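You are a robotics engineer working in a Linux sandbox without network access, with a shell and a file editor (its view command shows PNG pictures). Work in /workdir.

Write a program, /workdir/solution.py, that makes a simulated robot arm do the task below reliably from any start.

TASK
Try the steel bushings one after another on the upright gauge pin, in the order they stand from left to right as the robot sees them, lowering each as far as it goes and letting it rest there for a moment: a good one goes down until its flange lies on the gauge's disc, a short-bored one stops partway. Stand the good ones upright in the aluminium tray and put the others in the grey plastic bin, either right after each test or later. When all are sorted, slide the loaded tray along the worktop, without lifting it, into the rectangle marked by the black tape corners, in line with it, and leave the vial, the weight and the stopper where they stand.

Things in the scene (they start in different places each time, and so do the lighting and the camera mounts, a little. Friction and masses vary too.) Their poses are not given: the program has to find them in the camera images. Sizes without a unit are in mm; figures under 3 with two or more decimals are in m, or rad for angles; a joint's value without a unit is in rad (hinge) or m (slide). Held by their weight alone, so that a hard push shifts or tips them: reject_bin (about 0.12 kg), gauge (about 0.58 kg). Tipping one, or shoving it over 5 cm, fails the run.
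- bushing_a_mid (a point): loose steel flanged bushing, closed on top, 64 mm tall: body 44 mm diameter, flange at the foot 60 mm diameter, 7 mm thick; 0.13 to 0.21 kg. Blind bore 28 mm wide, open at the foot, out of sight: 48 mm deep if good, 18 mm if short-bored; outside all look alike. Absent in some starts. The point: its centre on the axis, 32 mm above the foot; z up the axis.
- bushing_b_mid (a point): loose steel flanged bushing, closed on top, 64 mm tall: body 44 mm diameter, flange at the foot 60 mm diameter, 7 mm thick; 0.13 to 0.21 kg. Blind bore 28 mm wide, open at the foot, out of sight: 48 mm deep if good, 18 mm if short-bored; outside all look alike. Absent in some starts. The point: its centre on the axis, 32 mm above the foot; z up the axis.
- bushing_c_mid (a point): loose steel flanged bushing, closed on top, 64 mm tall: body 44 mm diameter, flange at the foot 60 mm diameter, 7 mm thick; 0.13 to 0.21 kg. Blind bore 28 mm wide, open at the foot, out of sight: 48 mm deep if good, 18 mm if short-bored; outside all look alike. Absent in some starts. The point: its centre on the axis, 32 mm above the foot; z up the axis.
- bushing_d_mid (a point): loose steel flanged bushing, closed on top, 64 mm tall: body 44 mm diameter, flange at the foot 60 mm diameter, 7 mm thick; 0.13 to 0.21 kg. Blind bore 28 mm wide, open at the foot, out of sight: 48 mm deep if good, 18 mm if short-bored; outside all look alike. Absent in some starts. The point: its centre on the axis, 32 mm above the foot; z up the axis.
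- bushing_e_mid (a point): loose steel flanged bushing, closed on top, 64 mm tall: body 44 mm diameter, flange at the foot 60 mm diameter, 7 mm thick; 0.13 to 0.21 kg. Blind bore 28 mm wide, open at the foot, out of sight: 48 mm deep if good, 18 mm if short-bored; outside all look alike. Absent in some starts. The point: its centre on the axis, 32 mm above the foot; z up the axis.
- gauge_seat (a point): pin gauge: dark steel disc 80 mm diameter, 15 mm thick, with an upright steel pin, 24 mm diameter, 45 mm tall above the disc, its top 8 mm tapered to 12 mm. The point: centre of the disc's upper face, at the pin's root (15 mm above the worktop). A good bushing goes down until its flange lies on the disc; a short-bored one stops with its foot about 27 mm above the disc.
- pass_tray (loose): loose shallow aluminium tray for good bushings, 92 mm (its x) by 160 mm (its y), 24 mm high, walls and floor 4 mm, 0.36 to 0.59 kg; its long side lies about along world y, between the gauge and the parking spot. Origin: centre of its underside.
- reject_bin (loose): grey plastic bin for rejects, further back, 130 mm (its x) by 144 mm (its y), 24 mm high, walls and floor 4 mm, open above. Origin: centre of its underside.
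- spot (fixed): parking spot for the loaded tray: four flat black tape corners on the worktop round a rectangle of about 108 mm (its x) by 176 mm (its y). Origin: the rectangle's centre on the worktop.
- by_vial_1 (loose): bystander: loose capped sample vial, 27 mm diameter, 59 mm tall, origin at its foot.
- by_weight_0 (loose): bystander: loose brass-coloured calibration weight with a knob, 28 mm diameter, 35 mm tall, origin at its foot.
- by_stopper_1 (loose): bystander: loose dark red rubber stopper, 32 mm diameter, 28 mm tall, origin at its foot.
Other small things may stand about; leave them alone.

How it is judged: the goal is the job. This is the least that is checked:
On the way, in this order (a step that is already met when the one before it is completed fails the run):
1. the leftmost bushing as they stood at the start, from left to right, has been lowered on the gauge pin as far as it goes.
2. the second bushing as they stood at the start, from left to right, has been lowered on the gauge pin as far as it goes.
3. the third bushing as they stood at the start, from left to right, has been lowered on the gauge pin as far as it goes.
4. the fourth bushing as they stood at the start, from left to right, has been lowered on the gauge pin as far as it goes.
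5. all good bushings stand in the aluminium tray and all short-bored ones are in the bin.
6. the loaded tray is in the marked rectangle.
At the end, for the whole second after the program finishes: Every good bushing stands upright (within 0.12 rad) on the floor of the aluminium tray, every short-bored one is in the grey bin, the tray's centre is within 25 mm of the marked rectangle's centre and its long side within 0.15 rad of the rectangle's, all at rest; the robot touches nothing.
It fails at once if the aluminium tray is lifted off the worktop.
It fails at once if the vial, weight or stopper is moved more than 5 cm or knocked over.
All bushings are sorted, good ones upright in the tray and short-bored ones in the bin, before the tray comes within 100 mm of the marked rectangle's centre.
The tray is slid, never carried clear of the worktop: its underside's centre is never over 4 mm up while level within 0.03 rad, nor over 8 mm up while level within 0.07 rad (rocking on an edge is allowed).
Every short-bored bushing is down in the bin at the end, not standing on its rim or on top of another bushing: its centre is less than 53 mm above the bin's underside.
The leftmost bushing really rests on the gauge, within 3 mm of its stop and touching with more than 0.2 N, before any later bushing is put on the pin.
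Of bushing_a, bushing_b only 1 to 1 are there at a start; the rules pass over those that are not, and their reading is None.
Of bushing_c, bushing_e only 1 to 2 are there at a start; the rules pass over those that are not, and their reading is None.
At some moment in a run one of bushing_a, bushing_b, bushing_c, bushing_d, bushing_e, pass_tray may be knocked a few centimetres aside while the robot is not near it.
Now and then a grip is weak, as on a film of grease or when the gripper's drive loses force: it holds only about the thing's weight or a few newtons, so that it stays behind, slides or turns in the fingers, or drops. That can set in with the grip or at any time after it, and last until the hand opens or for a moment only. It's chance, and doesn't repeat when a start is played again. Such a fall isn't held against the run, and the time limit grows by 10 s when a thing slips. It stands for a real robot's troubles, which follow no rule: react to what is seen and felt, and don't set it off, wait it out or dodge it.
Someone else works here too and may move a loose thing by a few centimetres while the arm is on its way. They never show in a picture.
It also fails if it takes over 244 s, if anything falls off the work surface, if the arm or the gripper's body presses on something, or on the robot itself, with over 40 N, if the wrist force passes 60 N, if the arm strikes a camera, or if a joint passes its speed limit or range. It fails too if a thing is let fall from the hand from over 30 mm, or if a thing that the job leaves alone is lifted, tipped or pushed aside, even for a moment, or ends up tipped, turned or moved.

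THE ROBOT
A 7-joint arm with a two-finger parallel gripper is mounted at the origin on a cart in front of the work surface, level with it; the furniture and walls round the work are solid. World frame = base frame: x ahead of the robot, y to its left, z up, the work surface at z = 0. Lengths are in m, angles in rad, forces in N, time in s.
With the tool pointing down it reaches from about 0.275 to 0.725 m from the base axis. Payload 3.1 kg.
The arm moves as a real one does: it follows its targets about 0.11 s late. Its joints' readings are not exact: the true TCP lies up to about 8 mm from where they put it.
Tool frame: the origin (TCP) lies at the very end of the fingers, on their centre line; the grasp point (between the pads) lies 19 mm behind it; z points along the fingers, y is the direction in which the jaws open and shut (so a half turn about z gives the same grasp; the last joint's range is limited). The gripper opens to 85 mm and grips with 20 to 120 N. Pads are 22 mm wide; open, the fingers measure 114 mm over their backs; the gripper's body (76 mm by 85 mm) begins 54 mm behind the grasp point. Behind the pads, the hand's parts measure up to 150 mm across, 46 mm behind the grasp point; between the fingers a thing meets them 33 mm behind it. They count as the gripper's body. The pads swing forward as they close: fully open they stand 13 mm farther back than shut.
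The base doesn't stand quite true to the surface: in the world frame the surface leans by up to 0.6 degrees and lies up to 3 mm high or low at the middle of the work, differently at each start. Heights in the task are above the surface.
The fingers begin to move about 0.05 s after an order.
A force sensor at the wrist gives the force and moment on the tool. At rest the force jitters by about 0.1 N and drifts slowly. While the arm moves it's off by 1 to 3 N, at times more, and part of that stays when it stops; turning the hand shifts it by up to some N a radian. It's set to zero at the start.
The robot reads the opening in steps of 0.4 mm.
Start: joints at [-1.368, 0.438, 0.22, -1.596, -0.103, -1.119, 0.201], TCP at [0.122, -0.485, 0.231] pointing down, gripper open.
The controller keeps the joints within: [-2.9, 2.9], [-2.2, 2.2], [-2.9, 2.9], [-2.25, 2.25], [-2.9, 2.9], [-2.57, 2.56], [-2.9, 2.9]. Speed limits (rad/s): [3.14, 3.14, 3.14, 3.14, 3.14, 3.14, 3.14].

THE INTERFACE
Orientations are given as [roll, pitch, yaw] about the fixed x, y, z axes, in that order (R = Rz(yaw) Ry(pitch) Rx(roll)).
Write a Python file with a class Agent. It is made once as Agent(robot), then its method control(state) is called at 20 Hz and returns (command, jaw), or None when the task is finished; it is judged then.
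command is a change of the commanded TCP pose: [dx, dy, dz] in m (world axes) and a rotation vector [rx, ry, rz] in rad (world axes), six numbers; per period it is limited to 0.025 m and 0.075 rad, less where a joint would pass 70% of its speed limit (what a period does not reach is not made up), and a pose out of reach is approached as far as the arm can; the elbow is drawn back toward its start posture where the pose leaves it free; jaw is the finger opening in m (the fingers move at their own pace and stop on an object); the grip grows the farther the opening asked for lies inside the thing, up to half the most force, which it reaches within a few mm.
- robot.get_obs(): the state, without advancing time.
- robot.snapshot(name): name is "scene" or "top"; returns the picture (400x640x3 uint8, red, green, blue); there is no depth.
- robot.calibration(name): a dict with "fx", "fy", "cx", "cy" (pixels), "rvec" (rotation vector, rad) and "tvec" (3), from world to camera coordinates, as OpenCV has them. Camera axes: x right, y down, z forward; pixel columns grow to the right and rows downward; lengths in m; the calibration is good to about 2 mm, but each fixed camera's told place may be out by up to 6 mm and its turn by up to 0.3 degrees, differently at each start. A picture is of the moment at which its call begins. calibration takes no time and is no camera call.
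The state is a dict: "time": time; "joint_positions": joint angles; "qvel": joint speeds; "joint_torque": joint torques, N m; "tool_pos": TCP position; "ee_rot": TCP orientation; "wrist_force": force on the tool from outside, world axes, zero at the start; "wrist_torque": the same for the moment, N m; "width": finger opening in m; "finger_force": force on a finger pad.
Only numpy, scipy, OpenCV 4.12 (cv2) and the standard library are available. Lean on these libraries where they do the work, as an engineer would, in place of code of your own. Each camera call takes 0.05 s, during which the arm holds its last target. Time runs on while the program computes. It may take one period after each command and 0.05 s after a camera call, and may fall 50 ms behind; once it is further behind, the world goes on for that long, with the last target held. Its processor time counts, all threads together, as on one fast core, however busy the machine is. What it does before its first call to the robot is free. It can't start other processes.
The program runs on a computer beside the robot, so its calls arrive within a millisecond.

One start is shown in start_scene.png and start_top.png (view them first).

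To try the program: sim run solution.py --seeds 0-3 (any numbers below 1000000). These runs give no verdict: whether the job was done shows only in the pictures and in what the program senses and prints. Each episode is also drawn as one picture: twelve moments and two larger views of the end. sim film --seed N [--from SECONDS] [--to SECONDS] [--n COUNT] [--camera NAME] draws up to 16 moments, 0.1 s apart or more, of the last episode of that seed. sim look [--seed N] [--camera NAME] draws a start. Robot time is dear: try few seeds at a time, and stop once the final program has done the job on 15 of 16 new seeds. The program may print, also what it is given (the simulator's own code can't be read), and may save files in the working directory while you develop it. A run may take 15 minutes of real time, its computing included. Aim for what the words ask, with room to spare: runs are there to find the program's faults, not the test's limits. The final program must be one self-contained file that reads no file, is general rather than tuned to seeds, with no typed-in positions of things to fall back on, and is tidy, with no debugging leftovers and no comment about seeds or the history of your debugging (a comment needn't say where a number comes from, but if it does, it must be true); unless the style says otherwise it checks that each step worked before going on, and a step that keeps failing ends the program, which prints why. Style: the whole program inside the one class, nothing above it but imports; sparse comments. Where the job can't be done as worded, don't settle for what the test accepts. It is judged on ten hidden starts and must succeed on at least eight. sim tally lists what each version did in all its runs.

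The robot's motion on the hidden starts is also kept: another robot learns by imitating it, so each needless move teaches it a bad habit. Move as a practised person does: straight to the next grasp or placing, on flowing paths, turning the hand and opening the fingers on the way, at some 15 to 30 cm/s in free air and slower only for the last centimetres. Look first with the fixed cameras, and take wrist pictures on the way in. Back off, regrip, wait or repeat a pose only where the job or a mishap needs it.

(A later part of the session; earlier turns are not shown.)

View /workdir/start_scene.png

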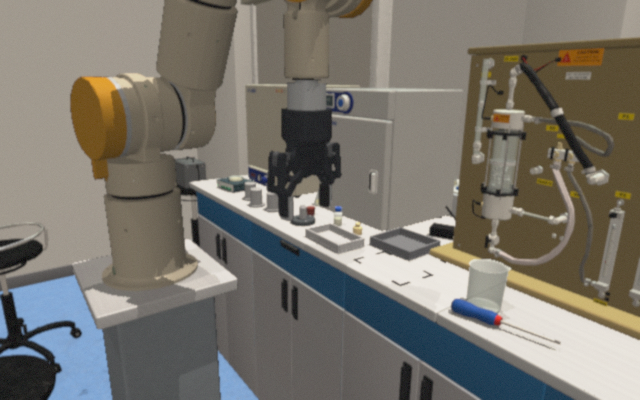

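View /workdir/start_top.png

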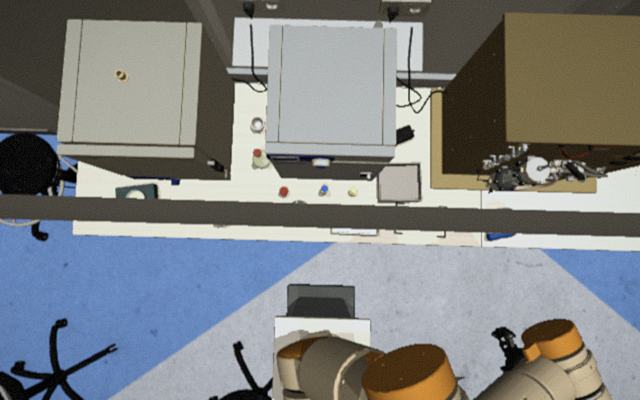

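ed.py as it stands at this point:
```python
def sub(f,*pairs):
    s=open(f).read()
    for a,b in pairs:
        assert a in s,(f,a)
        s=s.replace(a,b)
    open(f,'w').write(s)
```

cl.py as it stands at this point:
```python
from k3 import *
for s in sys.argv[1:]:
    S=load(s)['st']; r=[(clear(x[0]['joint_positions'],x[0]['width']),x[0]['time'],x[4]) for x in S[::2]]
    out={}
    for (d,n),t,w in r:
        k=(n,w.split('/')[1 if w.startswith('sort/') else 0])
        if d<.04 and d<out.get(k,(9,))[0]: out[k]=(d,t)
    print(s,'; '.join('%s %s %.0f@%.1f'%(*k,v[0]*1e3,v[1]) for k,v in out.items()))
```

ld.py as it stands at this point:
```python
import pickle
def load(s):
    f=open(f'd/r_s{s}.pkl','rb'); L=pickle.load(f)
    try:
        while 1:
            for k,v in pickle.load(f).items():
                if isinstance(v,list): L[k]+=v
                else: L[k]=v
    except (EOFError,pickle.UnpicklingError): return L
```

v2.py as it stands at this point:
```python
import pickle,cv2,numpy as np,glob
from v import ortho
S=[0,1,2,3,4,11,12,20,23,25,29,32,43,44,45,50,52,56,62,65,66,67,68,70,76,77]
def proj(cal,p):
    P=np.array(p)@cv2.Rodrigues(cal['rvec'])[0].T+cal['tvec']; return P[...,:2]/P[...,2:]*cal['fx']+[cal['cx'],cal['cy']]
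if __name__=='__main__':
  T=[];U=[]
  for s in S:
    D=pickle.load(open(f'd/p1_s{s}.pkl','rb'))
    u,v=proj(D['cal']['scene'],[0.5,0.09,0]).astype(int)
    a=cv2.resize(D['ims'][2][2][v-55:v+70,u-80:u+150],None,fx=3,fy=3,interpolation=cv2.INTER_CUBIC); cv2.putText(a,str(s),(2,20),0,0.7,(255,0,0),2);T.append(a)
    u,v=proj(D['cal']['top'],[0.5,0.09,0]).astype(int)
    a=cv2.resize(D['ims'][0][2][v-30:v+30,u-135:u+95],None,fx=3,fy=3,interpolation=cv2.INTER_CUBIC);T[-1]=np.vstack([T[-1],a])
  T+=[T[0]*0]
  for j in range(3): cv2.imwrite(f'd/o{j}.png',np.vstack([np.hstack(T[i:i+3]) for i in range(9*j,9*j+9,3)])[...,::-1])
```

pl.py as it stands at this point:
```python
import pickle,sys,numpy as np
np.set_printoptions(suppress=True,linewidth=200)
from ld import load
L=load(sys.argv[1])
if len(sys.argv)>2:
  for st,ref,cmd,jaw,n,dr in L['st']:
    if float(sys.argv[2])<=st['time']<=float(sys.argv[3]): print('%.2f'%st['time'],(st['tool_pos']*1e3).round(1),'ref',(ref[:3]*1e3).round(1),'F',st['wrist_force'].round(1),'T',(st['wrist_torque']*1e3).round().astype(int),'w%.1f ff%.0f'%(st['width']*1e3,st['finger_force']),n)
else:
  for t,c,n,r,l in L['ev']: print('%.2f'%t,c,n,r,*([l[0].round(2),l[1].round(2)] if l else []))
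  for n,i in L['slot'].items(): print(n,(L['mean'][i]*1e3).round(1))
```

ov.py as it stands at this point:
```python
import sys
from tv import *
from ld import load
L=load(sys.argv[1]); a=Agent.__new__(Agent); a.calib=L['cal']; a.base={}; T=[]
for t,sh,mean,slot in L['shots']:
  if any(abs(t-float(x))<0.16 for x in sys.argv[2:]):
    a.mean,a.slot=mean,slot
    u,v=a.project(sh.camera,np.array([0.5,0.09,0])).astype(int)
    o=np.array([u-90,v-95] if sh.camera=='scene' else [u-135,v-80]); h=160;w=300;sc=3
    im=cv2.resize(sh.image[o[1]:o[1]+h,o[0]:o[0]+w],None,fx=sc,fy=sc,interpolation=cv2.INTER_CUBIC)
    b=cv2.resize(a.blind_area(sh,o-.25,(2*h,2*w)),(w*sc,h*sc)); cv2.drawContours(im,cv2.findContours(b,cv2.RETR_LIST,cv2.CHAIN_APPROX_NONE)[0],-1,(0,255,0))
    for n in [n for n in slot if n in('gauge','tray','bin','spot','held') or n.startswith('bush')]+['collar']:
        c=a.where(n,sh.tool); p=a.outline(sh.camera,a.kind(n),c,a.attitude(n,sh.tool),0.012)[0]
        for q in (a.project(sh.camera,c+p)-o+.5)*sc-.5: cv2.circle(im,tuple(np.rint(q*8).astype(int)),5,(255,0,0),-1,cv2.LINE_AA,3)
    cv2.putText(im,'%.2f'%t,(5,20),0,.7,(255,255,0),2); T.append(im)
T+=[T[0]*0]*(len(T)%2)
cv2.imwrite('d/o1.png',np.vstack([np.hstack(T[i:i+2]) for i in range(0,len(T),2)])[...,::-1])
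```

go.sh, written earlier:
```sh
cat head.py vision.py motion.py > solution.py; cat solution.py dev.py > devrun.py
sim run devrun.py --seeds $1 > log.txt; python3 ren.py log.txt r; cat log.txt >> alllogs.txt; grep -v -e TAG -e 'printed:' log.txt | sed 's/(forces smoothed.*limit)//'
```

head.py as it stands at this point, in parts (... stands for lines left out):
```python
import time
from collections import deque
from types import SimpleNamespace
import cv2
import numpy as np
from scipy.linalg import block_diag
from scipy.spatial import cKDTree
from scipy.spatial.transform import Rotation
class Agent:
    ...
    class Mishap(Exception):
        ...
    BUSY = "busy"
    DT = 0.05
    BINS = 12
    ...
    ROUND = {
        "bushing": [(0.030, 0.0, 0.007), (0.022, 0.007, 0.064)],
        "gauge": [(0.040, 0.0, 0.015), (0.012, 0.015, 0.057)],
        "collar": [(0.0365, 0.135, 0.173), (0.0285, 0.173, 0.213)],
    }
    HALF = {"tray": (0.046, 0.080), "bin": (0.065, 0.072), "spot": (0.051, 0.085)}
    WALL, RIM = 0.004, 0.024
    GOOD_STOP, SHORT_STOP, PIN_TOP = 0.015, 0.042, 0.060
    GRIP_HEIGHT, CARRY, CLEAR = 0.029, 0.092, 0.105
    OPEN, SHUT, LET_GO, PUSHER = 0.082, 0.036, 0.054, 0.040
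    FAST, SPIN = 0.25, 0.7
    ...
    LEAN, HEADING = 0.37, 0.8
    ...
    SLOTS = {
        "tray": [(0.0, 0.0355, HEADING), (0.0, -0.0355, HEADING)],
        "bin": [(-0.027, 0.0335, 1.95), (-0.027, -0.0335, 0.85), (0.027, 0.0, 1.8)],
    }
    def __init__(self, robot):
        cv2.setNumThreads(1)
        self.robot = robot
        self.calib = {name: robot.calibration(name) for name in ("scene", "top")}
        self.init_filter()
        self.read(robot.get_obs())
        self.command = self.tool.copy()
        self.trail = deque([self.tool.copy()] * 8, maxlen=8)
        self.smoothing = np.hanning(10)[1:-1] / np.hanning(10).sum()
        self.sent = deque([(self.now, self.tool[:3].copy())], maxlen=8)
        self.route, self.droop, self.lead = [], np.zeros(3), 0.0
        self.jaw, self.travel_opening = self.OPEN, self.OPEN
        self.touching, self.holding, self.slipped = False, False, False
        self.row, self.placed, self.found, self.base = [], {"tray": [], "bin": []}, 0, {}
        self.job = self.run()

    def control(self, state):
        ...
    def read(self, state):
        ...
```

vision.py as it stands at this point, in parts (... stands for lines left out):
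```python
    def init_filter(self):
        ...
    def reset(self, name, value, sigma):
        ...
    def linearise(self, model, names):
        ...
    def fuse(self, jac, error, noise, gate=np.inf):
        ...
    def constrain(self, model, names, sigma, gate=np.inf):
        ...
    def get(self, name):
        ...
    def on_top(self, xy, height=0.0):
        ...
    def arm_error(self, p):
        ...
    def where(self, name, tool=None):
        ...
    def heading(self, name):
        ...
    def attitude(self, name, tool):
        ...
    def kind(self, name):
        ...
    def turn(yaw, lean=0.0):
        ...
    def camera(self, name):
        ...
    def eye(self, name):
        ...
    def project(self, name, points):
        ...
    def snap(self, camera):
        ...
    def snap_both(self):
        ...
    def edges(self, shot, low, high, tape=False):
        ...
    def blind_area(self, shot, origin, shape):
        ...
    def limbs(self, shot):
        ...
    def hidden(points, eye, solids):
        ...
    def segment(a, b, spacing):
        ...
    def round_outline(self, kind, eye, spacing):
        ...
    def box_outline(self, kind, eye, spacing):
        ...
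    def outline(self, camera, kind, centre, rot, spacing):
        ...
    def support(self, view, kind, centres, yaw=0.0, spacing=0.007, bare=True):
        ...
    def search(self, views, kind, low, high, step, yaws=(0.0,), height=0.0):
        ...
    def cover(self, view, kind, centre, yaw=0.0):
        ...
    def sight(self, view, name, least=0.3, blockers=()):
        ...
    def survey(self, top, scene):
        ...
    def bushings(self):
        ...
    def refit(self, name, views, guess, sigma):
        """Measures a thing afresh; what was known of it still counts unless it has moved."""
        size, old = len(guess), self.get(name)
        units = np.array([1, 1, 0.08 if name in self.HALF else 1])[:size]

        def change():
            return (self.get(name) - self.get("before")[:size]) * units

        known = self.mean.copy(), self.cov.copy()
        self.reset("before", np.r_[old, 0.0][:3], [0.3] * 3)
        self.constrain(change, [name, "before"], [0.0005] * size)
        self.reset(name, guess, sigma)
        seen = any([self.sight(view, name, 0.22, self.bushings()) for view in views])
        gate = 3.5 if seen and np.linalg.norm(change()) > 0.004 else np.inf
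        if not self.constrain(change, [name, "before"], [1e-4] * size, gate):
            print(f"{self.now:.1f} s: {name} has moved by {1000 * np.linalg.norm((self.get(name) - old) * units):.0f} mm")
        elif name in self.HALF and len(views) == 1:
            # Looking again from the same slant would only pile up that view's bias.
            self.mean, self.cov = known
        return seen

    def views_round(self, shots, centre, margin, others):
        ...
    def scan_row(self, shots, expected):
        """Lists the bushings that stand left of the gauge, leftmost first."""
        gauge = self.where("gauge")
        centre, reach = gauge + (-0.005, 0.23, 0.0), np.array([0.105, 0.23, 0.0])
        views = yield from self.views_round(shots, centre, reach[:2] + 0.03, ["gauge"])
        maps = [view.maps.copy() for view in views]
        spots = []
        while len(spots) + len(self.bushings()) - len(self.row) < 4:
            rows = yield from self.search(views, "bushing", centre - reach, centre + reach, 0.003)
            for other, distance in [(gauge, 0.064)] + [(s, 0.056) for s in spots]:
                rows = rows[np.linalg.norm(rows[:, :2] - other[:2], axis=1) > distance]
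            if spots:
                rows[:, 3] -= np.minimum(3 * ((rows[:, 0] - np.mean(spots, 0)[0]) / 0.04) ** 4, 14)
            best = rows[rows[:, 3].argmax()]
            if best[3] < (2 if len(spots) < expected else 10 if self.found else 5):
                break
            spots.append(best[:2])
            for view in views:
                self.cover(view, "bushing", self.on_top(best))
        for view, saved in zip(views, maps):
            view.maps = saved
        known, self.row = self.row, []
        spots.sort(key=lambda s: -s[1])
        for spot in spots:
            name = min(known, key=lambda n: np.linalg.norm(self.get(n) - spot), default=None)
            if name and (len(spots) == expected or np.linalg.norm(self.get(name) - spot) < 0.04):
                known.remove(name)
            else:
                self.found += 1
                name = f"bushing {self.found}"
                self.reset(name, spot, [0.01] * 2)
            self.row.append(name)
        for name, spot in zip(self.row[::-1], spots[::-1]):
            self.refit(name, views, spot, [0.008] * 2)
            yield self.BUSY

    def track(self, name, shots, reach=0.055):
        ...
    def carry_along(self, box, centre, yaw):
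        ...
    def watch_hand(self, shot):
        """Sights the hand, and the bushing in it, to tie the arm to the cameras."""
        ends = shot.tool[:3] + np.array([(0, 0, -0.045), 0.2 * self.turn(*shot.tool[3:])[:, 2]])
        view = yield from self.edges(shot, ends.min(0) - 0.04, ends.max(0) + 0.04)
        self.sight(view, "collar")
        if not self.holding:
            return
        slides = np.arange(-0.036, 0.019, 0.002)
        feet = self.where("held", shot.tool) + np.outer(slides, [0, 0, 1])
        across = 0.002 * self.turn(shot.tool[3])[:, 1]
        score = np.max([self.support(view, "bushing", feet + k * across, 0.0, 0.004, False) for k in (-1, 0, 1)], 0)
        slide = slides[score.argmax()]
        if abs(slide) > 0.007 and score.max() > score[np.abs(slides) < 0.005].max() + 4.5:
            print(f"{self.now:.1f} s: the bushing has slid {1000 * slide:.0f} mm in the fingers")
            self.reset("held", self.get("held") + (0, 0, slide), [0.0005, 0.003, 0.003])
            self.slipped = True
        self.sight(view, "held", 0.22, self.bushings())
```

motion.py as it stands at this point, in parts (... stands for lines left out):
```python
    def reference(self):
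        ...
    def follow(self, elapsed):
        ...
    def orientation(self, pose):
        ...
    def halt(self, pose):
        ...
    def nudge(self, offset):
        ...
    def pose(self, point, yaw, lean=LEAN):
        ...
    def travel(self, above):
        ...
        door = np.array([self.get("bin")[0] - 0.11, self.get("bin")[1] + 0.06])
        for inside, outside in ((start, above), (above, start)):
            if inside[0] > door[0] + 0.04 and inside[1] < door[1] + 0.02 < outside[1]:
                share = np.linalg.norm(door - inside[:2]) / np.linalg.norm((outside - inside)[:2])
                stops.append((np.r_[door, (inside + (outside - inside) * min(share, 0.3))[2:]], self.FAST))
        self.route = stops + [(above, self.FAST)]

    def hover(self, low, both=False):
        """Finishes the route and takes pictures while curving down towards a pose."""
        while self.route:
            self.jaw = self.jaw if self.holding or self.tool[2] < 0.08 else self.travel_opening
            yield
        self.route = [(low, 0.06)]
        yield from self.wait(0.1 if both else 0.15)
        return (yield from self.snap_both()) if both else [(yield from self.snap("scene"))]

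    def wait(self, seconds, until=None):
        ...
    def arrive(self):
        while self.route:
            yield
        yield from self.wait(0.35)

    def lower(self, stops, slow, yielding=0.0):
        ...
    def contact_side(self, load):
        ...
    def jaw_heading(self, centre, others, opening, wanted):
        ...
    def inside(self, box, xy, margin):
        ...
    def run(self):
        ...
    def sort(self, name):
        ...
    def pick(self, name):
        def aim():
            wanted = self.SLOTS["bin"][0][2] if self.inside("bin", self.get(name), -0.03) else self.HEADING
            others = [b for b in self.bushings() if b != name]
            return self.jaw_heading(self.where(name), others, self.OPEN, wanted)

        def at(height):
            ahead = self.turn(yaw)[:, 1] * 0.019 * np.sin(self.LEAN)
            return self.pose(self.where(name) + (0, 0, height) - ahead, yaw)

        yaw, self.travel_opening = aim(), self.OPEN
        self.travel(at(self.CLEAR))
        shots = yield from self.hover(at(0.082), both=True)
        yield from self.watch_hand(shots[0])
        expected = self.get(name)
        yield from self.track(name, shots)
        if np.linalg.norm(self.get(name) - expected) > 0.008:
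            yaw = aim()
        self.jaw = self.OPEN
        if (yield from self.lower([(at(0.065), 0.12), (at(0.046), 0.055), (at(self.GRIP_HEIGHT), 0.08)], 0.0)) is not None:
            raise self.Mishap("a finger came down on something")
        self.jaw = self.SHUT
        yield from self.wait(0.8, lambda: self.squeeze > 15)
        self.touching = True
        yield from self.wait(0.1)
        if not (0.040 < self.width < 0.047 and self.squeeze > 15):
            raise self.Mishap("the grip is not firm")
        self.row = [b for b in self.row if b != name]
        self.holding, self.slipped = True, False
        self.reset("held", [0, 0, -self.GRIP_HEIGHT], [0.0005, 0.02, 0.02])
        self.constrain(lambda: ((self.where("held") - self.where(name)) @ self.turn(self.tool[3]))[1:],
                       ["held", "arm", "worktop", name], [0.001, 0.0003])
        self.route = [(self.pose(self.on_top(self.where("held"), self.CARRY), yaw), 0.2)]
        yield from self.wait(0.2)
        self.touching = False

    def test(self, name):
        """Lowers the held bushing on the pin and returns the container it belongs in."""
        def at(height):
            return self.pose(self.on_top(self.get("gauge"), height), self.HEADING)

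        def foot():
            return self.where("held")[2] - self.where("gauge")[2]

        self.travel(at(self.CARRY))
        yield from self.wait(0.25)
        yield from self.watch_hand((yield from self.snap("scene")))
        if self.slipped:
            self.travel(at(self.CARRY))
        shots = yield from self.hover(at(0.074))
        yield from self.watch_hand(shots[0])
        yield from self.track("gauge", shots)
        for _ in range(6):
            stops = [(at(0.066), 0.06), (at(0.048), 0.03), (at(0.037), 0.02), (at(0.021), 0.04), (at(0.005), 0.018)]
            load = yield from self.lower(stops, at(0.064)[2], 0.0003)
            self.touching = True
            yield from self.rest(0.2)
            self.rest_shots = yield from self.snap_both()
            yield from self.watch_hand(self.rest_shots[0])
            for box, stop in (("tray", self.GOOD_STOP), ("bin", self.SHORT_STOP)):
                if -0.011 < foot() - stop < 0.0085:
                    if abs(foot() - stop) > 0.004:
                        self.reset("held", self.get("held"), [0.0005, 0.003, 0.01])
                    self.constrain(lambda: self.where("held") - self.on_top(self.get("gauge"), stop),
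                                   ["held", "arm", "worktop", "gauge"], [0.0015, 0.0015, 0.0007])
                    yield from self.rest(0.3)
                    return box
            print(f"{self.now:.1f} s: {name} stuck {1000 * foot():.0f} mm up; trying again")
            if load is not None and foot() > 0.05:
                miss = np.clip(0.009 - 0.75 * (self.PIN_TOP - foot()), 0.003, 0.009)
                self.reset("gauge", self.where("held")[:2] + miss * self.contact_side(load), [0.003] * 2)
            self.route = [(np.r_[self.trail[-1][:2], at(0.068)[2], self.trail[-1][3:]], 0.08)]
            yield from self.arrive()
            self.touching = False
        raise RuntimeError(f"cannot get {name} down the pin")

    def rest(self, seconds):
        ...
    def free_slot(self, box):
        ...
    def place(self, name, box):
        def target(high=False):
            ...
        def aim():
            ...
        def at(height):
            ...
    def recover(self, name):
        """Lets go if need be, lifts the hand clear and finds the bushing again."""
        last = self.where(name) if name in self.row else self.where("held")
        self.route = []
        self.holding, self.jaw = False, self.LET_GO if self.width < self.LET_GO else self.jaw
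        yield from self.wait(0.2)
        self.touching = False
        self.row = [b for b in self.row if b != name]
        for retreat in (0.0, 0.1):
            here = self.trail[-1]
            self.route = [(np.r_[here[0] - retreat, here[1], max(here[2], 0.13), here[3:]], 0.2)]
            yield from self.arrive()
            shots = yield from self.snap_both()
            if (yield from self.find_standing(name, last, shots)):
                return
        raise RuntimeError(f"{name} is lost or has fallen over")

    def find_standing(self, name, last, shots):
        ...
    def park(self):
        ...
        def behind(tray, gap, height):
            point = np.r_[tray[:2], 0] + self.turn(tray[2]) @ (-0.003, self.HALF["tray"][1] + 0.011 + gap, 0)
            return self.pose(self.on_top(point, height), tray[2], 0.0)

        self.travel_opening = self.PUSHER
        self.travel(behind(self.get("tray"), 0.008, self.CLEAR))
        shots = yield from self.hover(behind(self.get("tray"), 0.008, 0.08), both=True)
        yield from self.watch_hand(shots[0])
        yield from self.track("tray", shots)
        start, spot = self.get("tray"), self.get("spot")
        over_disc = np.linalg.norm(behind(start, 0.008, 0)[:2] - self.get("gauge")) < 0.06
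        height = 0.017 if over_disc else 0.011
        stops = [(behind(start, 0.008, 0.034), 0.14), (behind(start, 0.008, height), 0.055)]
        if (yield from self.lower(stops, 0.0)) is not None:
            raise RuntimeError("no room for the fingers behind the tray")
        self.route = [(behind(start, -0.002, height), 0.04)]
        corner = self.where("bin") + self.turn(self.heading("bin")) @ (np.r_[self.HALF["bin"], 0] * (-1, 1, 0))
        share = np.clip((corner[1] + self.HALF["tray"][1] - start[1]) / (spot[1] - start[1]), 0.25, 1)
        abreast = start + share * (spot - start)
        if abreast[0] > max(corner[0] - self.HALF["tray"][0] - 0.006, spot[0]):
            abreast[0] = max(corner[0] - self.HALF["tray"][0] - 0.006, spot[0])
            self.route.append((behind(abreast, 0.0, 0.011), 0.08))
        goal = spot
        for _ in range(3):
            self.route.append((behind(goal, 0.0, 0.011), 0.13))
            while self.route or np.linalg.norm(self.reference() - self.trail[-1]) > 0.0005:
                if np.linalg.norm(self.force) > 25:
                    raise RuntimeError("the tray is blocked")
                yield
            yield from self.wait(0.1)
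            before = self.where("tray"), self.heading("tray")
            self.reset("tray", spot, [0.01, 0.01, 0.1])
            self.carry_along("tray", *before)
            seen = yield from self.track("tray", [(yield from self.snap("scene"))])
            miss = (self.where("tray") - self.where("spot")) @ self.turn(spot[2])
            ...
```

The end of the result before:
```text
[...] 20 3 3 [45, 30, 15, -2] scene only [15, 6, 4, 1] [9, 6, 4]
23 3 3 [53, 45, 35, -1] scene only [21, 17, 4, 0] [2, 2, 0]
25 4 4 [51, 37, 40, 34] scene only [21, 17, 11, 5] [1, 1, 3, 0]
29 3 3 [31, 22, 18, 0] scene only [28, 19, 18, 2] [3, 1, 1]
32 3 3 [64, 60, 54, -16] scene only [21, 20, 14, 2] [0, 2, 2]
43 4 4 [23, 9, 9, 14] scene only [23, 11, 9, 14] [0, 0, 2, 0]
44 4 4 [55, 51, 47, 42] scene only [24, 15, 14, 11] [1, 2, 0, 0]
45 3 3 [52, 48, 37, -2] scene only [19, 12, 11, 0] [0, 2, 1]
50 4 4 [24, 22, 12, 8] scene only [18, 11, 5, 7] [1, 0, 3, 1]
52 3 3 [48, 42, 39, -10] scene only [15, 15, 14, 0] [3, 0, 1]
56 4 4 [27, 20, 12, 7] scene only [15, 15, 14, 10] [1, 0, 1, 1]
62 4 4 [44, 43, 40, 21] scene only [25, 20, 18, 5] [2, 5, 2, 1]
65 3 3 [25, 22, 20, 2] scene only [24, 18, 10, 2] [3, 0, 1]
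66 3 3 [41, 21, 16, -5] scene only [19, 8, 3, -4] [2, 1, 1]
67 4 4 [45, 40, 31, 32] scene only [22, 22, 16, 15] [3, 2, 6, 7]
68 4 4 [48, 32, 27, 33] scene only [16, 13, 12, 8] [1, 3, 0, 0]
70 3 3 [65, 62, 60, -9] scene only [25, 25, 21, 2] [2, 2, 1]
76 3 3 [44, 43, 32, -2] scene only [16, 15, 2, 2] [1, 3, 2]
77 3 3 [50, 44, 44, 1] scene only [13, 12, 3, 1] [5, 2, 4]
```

```bash
cd /workdir; python3 - <<'E'
from ed import sub
sub('head.py',("self.touching, self.holding, self.slipped = False, False, False","self.touching, self.holding, self.lifted, self.slipped = False, False, False, False"))
sub('vision.py',('''        units = np.array([1, 1, 0.08 if name in self.HALF else 1])[:size]
''','''        units = np.array([1, 1, 0.08])[:size]
'''),
('''        gate = 3.5 if seen and np.linalg.norm(change()) > 0.004 else np.inf
        if not self.constrain(change, [name, "before"], [1e-4] * size, gate):
            print(f"{self.now:.1f} s: {name} has moved by {1000 * np.linalg.norm((self.get(name) - old) * units):.0f} mm")
        elif name in self.HALF and len(views) == 1:
            # Looking again from the same slant would only pile up that view's bias.
''','''        distance = np.linalg.norm(change())
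        agrees = self.constrain(change, [name, "before"], [1e-4] * size, 3.5)
        if seen and not agrees and distance > 0.009:
            print(f"{self.now:.1f} s: {name} has moved by {1000 * distance:.0f} mm")
        elif not (seen and agrees) or (name in self.HALF and len(views) == 1):
            # Looking at a box again from the same slant would only pile up that view's bias.
'''),
('''            if spots:
                rows[:, 3] -=''','''            for name in self.row:
                rows[np.linalg.norm(rows[:, :2] - self.get(name), axis=1) < 0.006, 3] += 5
            if spots:
                rows[:, 3] -='''),
("np.arange(-0.036, 0.019, 0.002)","np.arange(-0.036, 0.031, 0.002)"))
sub('motion.py',('''        while self.route:
            self.jaw = self.jaw if self.holding or self.tool[2] < 0.08 else self.travel_opening
            yield
''','''        yield from self.approach(0.0)
'''),('''    def hover(self''','''    def approach(self, distance):
        """Goes on until the route is nearly run, setting the empty fingers on the way."""
        while self.route and np.linalg.norm((self.route[-1][0] - self.trail[-1])[:2]) >= distance:
            if not self.holding and self.tool[2] > 0.08:
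                self.jaw = self.travel_opening
            yield

    def hover(self'''),
('''        self.travel(at(self.CLEAR))
        shots = yield from self.hover(at(0.082), both=True)
''','''        self.lifted = False
        self.travel(at(self.CLEAR))
        if np.linalg.norm((at(0) - self.tool)[:2]) > 0.15:
            # One look before the hand's shadow gets there.
            yield from self.approach(0.09)
            yield from self.track(name, [(yield from self.snap("scene"))])
            yaw = aim()
            self.travel(at(self.CLEAR))
        shots = yield from self.hover(at(0.082), both=True)
'''),
("self.holding, self.slipped = True, False","self.holding, self.lifted, self.slipped = True, True, False"),
('''        self.route = [(self.pose(self.on_top(self.where("held"), self.CARRY), yaw), 0.2)]
        yield from self.wait(0.2)
        self.touching = False
''','''
    def lift(self, above):
        """Sets off with the bushing, but puts it back if the grip fails on the way up."""
        home = self.trail[-1]
        self.travel(above)
        yield from self.wait(0.2)
        self.touching = False
        yield from self.wait(0.8, lambda: self.squeeze < 15 or np.linalg.norm((self.trail[-1] - home)[:2]) > 0.002)
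        if self.squeeze < 15:
            stops = [(home + (0, 0, 0.04, 0, 0), 0.08), (home, 0.04)]
            yield from self.lower(stops[int(self.trail[-1][2] < stops[0][0][2]):], home[2] + 0.03)
            raise self.Mishap("the grip is giving way")
'''),
('''        self.travel(at(self.CARRY))
        yield from self.wait(0.25)
        yield from self.watch_hand''','''        yield from self.lift(at(self.CARRY))
        yield from self.watch_hand'''),
('''        self.travel(at(self.CARRY))
        yield from self.wait(0.2)
        self.touching = False
        for thing in [box] + self.placed[box]:
            yield from self.track(thing, self.rest_shots)
        slot, wanted = self.free_slot(box)
        yaw = aim()
        self.travel(at(self.CARRY))
        yield from self.wait(0.6, lambda: self.where("held")[2] > self.where("gauge")[2] + 0.065)
        yield from self.watch_hand((yield from self.snap("scene")))
        if self.slipped:
            self.travel(at(self.CARRY))
''','''        yield from self.lift(at(self.CARRY))
        yield from self.watch_hand((yield from self.snap("scene")))
        if self.slipped:
            self.travel(at(self.CARRY))
'''),
('''                    yield from self.rest(0.3)
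                    return box
''','''                    if self.squeeze < 15:
                        raise self.Mishap("the grip is giving way")
                    yield from self.rest(0.1)
                    for thing in [box] + self.placed[box]:
                        yield from self.track(thing, shots)
                    yield from self.rest(0.1)
                    return box
'''),("self.rest_shots","shots"),
('''        last = self.where(name) if name in self.row else self.where("held")
''','''        last = self.where("held" if self.lifted else name)
'''),
('''            seen = yield from self.track("tray", [(yield from self.snap("scene"))])
''','''            shots = [(yield from self.snap("scene"))]
            seen = self.sight((yield from self.views_round(shots, self.where("spot"), [0.1, 0.14], []))[0],
                              "tray", 0.18, self.bushings())
'''))
E
grep -n "def place" -A22 motion.py | tail -12; bash go.sh 6-11; python3 cl.py 6 7 8 9 10 11
```

```text
314-            raise self.Mishap("the grip is giving way")
315-        slot, wanted = self.free_slot(box)
316-        yaw = aim()
317-        yield from self.lift(at(self.CARRY))
318-        yield from self.watch_hand((yield from self.snap("scene")))
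319-        if self.slipped:
320-            self.travel(at(self.CARRY))
321-        shots = yield from self.hover(at(0.076))
322-        yield from self.watch_hand(shots[0])
323-        yield from self.track(box, shots)
324-        stops = [(at(0.04), 0.15), (at(0.018), 0.05), (at(0.015), 0.04)]
325-        for attempt in range(5):
seed 6: ran (58.95 s)
  peaks : {'wrist_N': 27.53, 'joint_speed': 0.58}; upsets: ['bushing_b knocked at 17.7 s']
    10.5 s: bushing 1 is short-bored
    23.6 s: bin has moved by 21 mm
    23.8 s: bushing 2 is short-bored
    37.0 s: bushing 3 is good
    46.5 s: bushing 4 is short-bored
    57.6 s: tray parked, 4 mm and 0.02 rad off
seed 7: ran (58.5 s, 0.05 s of it while the program computed)
  peaks : {'wrist_N': 23.8, 'joint_speed': 0.57}; upsets: ['bushing_d knocked at 27.1 s']
    11.7 s: bushing 1 is good
    22.6 s: bushing 2 is short-bored
    29.3 s: bushing 3 has moved by 58 mm
    36.1 s: bushing 3 is good
    46.4 s: bushing 4 is short-bored
    57.2 s: tray parked, 5 mm and 0.01 rad off
seed 8: ran (64.22 s, 0.07 s of it while the program computed)
  peaks : {'wrist_N': 22.58, 'joint_speed': 0.58}; upsets: ['bushing_a was moved 16 mm at 4.1 s', 'bushing_e knocked at 17.4 s']
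    6.7 s: trouble with bushing 1: it slipped out of the fingers
    16.6 s: bushing 1 is good
    20.2 s: bushing 4 has moved by 24 mm
    20.2 s: bushing 3 has moved by 12 mm
    28.0 s: bushing 2 is short-bored
    41.8 s: bushing 3 is good
    52.5 s: bushing 4 is short-bored
    62.9 s: tray parked, 3 mm and 0.01 rad off
seed 9: ran (48.41 s, 0.06 s of it while the program computed)
  peaks : {'wrist_N': 25.16, 'joint_speed': 0.59}; upsets: ['gauge was moved 22 mm at 7.8 s', 'pass_tray knocked at 35.2 s']
    8.3 s: gauge has moved by 18 mm
    10.7 s: bushing 1 is short-bored
    23.9 s: bushing 2 is short-bored
    37.2 s: tray has moved by 65 mm
    37.3 s: bushing 3 is good
    47.1 s: tray parked, 5 mm and 0.02 rad off
seed 10: ran (47.11 s, 0.06 s of it while the program computed)
  peaks : {'wrist_N': 21.62, 'joint_speed': 0.6}; upsets: ['bushing_c knocked at 14.6 s']
    11.4 s: bushing 1 is good
    16.5 s: bushing 2 has moved by 41 mm
    22.5 s: bushing 2 is short-bored
    36.1 s: bushing 3 is good
    45.8 s: tray parked, 4 mm and 0.01 rad off
seed 11: ran (46.8 s)
  peaks : {'wrist_N': 23.88, 'joint_speed': 0.58}; upsets: ['bushing_e knocked at 23.8 s']
    11.6 s: bushing 1 is good
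    23.0 s: bushing 2 is good
    26.6 s: bushing 3 has moved by 55 mm
    33.4 s: bin has moved by 15 mm
    33.5 s: bushing 3 is short-bored
    45.5 s: tray parked, 1 mm and 0.01 rad off
seed 6 drawn, picture: /workdir/pics/film_44_6.png
seed 7 drawn, picture: /workdir/pics/film_44_7.png
seed 8 drawn, picture: /workdir/pics/film_44_8.png
seed 9 drawn, picture: /workdir/pics/film_44_9.png
seed 10 drawn, picture: /workdir/pics/film_44_10.png
seed 11 drawn, picture: /workdir/pics/film_44_11.png
6 run
6 Hhandle place 37@48.5; Hinc place 28@48.6; Hinc pick 35@28.9; Hhandle pick 33@29.0; Winc place 29@50.5; Winc snap_both 28@50.6; Winc park 24@51.2; Hinc park 25@51.5; Hhandle park 27@51.7
7 Hinc scan_row 39@26.9; Hinc pick 37@27.4; Hhandle park 35@51.6; Wknob park 36@55.2; Winc park 32@56.5
8 Hhandle park 38@57.8
9 Hinc place 38@14.8; Hinc snap_both 38@14.9; Hinc scan_row 35@15.1; Hinc pick 34@15.6; Hhandle place 39@25.7; Hhandle pick 33@29.2
10 Wknob park 39@43.7; Winc park 37@45.1
11 Hinc pick 35@28.4; Wknob park 38@43.5; Winc park 37@44.7
```

```bash
cd /workdir; cat > fin.py <<'E'
import sys,glob,cv2,numpy as np,os
from ld import load
from v2 import proj
T=[]
for s in sys.argv[1:]:
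    f=max(glob.glob(f'pics/film_*_{s}.png'),key=os.path.getmtime); im=cv2.imread(f); L=load(s)
    u,v=(proj(L['cal']['scene'],[.53,-.25,0.03])-[320,200])*1.125+[900,900]; u,v=int(u),int(v)
    a=cv2.resize(im[v-45:v+55,u-100:u+70],None,fx=3.6,fy=3.6,interpolation=cv2.INTER_CUBIC); a=np.clip(a*1.3,0,255).astype('u1'); cv2.putText(a,s,(4,22),0,.8,(0,0,255),2); T.append(a)
T+=[T[0]*0]*(-len(T)%3)
cv2.imwrite('d/o.png',np.vstack([np.hstack(T[i:i+3]) for i in range(0,len(T),3)]))
E
python3 fin.py 0 1 3 4 5 6 7 8 9 10 11 20; python3 -c "
from ld import load
for k in (6,11,9): print([round(s[0],2) for s in load(k)['shots']])"; python3 pl.py 8 6 6.8
```

View /workdir/d/o.png

```text
[0.1, 1.35, 4.05, 4.55, 4.65, 6.7, 8.3, 10.15, 10.25, 10.9, 12.8, 14.85, 14.95, 17.6, 18.05, 18.15, 20.25, 21.45, 23.35, 23.45, 24.15, 25.85, 27.9, 28.0, 30.45, 30.9, 31.0, 33.1, 34.0, 36.6, 36.7, 37.45, 38.2, 39.9, 40.0, 41.05, 41.5, 41.6, 43.7, 44.25, 46.05, 46.15, 46.9, 48.7, 50.65, 50.75, 53.0, 53.1, 56.75]
[0.1, 1.35, 4.05, 4.5, 4.6, 6.8, 8.4, 11.25, 11.35, 12.15, 12.85, 14.75, 14.85, 16.25, 16.7, 16.8, 18.85, 19.75, 22.6, 22.7, 23.5, 24.55, 26.45, 26.55, 28.0, 28.45, 28.55, 30.65, 31.3, 33.15, 33.25, 33.9, 35.8, 37.8, 37.9, 40.6, 40.7, 44.6]
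[0.1, 1.35, 4.11, 4.56, 4.66, 6.76, 8.31, 10.31, 10.41, 11.06, 12.96, 14.96, 15.06, 17.71, 18.16, 18.26, 20.36, 21.56, 23.46, 23.56, 24.26, 26.06, 28.06, 28.16, 30.61, 31.06, 31.16, 33.21, 34.11, 36.96, 37.06, 37.81, 38.56, 40.41, 40.51, 41.91, 42.01, 46.21]
6.02 [484.7 437.6  32.2] ref [483.9 437.   30.1] F [ 1.1  1.3 -0.5] T [461 249  58] w42.6 ff61 sort/pick/wait
6.07 [484.8 437.5  32.2] ref [483.9 437.   30.1] F [-1.1  0.5 10.6] T [-78  26 -10] w42.6 ff62 sort/pick/wait
6.12 [484.8 437.5  32.1] ref [483.9 437.   30.3] F [-1.3  1.   9.2] T [-29 188 -37] w42.6 ff62 sort/test/lift/wait
6.17 [484.8 437.5  32.1] ref [483.9 437.   31.5] F [-0.4  0.6  9.4] T [-86  15 -10] w42.6 ff62 sort/test/lift/wait
6.22 [484.7 437.5  31.9] ref [483.9 437.   34.4] F [-0.1  0.9  6.3] T [113 -91  37] w42.6 ff63 sort/test/lift/wait
6.27 [484.2 437.3  31.7] ref [483.9 437.   39.4] F [-0.5  0.6  0.5] T [330 199  13] w43.6 ff25 sort/test/lift/wait
6.32 [483.5 437.   31.5] ref [483.9 437.   46.2] F [0.9 0.1 0.2] T [202 130   4] w44.0 ff12 sort/test/lift/lower
6.37 [482.6 437.2  31.6] ref [483.9 437.   53.6] F [ 1.1  0.8 -1.5] T [358 209  24] w44.4 ff10 sort/test/lift/lower
6.42 [481.2 436.2  33.5] ref [483.9 437.   60. ] F [-0.1 -0.3 -2.9] T [349 317  -6] w44.4 ff9 sort/test/lift/lower
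6.47 [480.9 435.3  39.9] ref [483.9 437.   64. ] F [-1.4 -0.4 -1.1] T [199 336 -56] w44.4 ff2 sort/test/lift/lower
6.52 [482.2 436.   49.2] ref [483.9 437.   65.4] F [ 0.  -1.   0.2] T [218 288 -32] w44.0 ff3 sort/test/lift/lower
6.57 [483.9 437.4  58.3] ref [483.9 437.   64.8] F [0.8 0.2 0.7] T [232 209  20] w43.3 ff5 sort/test/lift/lower
6.62 [485.5 438.3  65.1] ref [483.9 437.   63.1] F [ 1.8 -0.5  4.7] T [ -54 -123    3] w39.4 ff1 sort/test/lift/lower
6.67 [486.2 439.1  68.1] ref [483.9 437.   61.1] F [0.9 0.5 2.2] T [244 151  25] w36.3 ff0 sort/recover/wait
6.72 [485.5 438.4  67.3] ref [483.9 437.   59.4] F [0.9 0.2 0.2] T [267 225  15] w35.9 ff0 sort/recover/wait
6.77 [484.7 437.2  66.3] ref [483.9 437.   57.9] F [-0.6 -0.4 -0.5] T [209 317 -52] w41.9 ff0 sort/recover/wait
```

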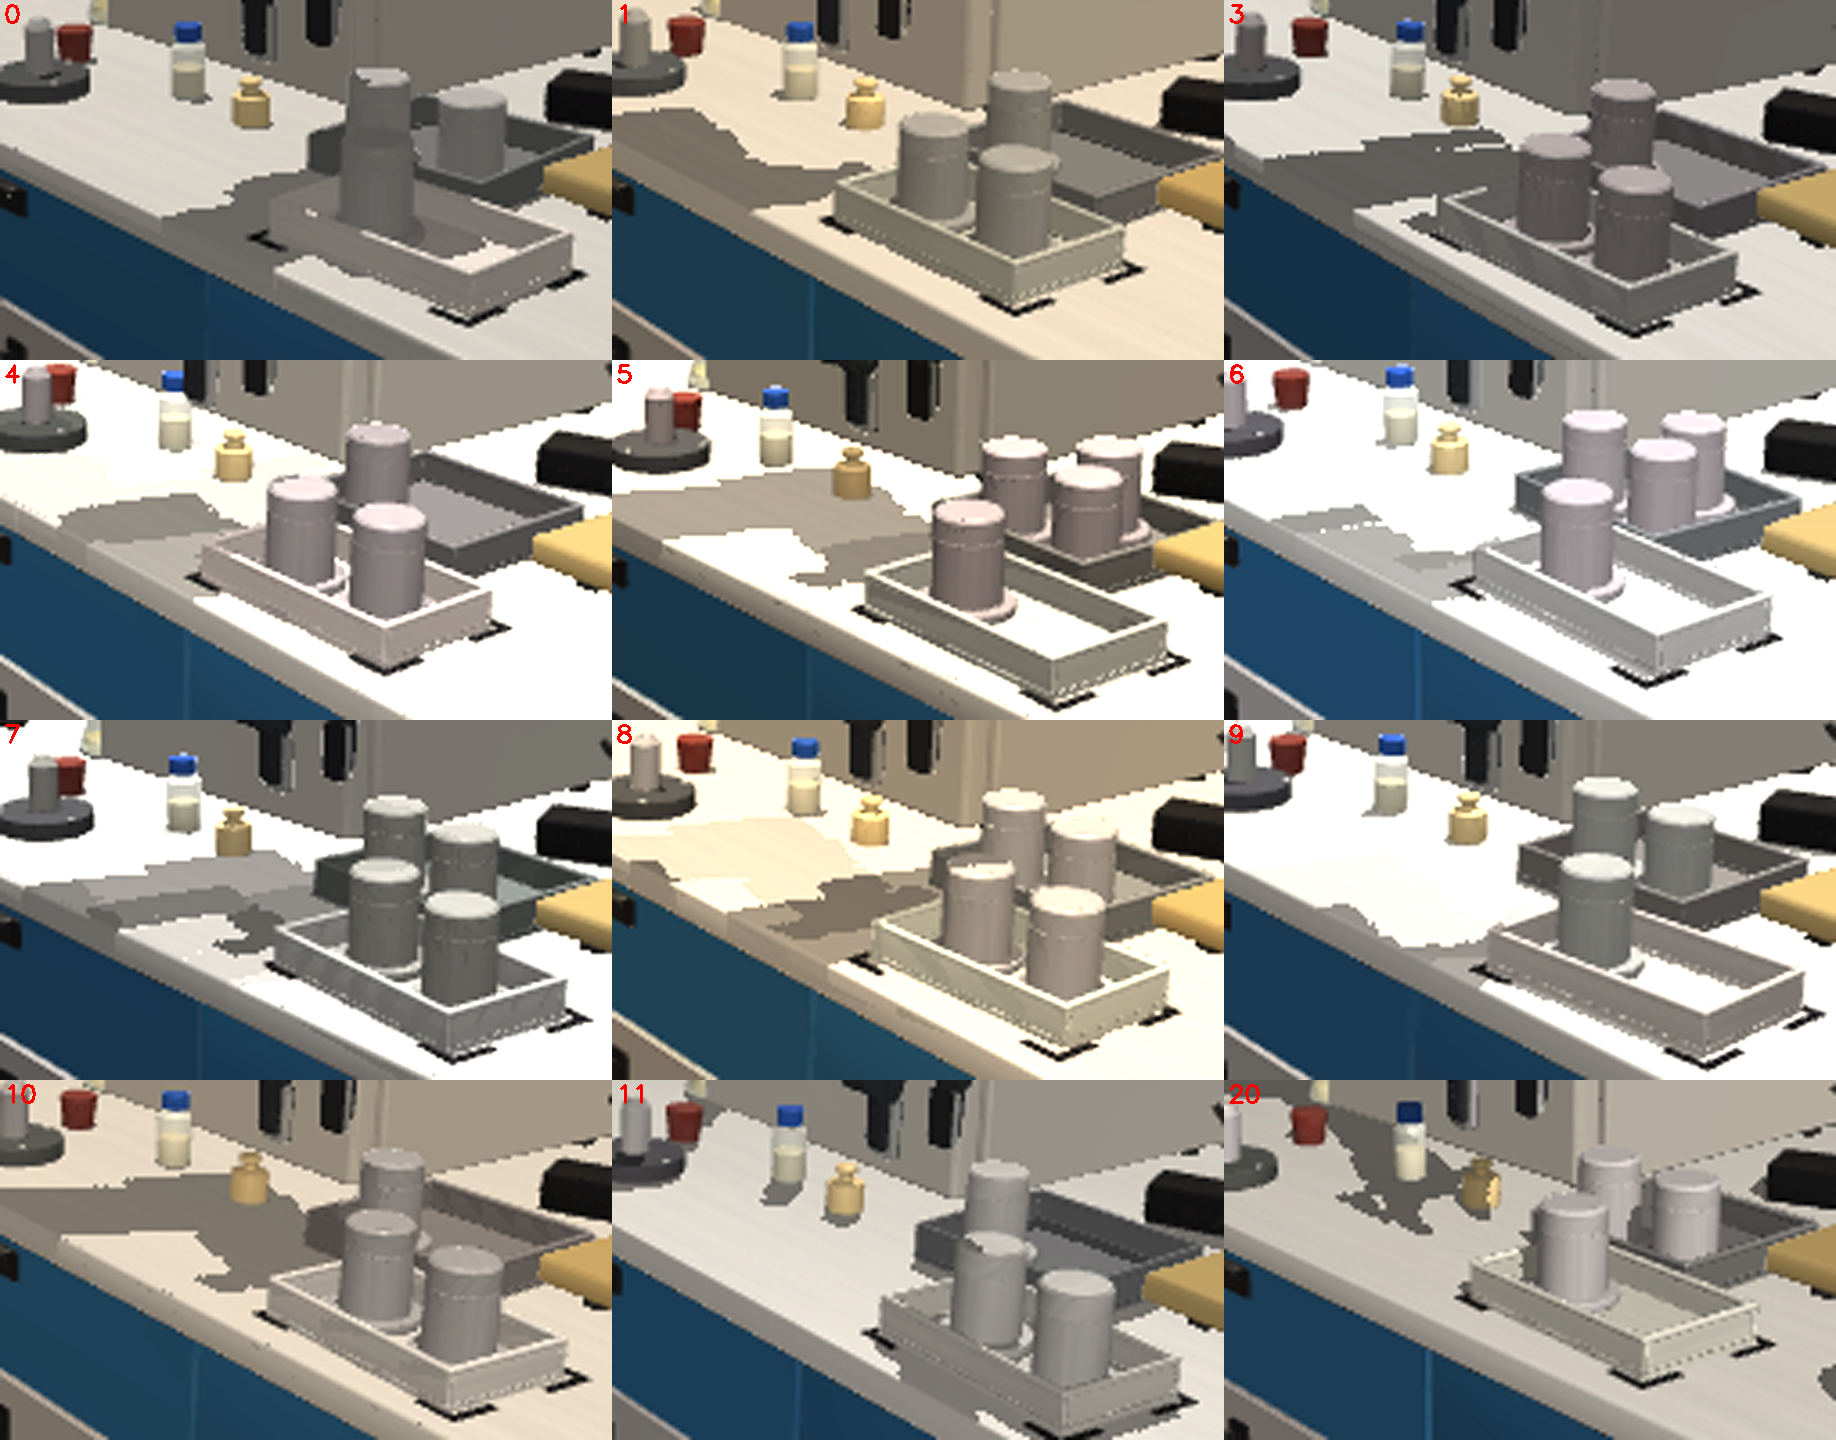

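```bash
cd /workdir; python3 ov.py 11 33.2 37.85; cp d/o1.png d/o2.png; python3 ov.py 9 37.0 41.95; cp d/o1.png d/o3.png;  python3 ov.py 6 23.4; python3 -c "
import cv2,numpy as np
cv2.imwrite('d/o.png',np.vstack([cv2.imread('d/o%d.png'%k)[:,:] for k in (2,3,1)]))"; python3 pl.py 11 | grep bin
```

View /workdir/d/o.png

```text
1.75 scene bin True [ 0.52 -0.07 -0.01] [15.15  5.83  0.1 ]
2.10 top bin True [ 3.24  2.38 -0.01] [1.15 1.2  0.02]
33.40 scene bin True [ 0.39  0.09 -0.01] [3.07 1.22 0.06]
33.40 top bin True [-2.35 -0.21 -0.01] [0.92 0.93 0.02]
35.85 scene bin True [-0.41 -0.17 -0.  ] [3.07 1.22 0.06]
bin [ 610.8 -257.    52.7]
```

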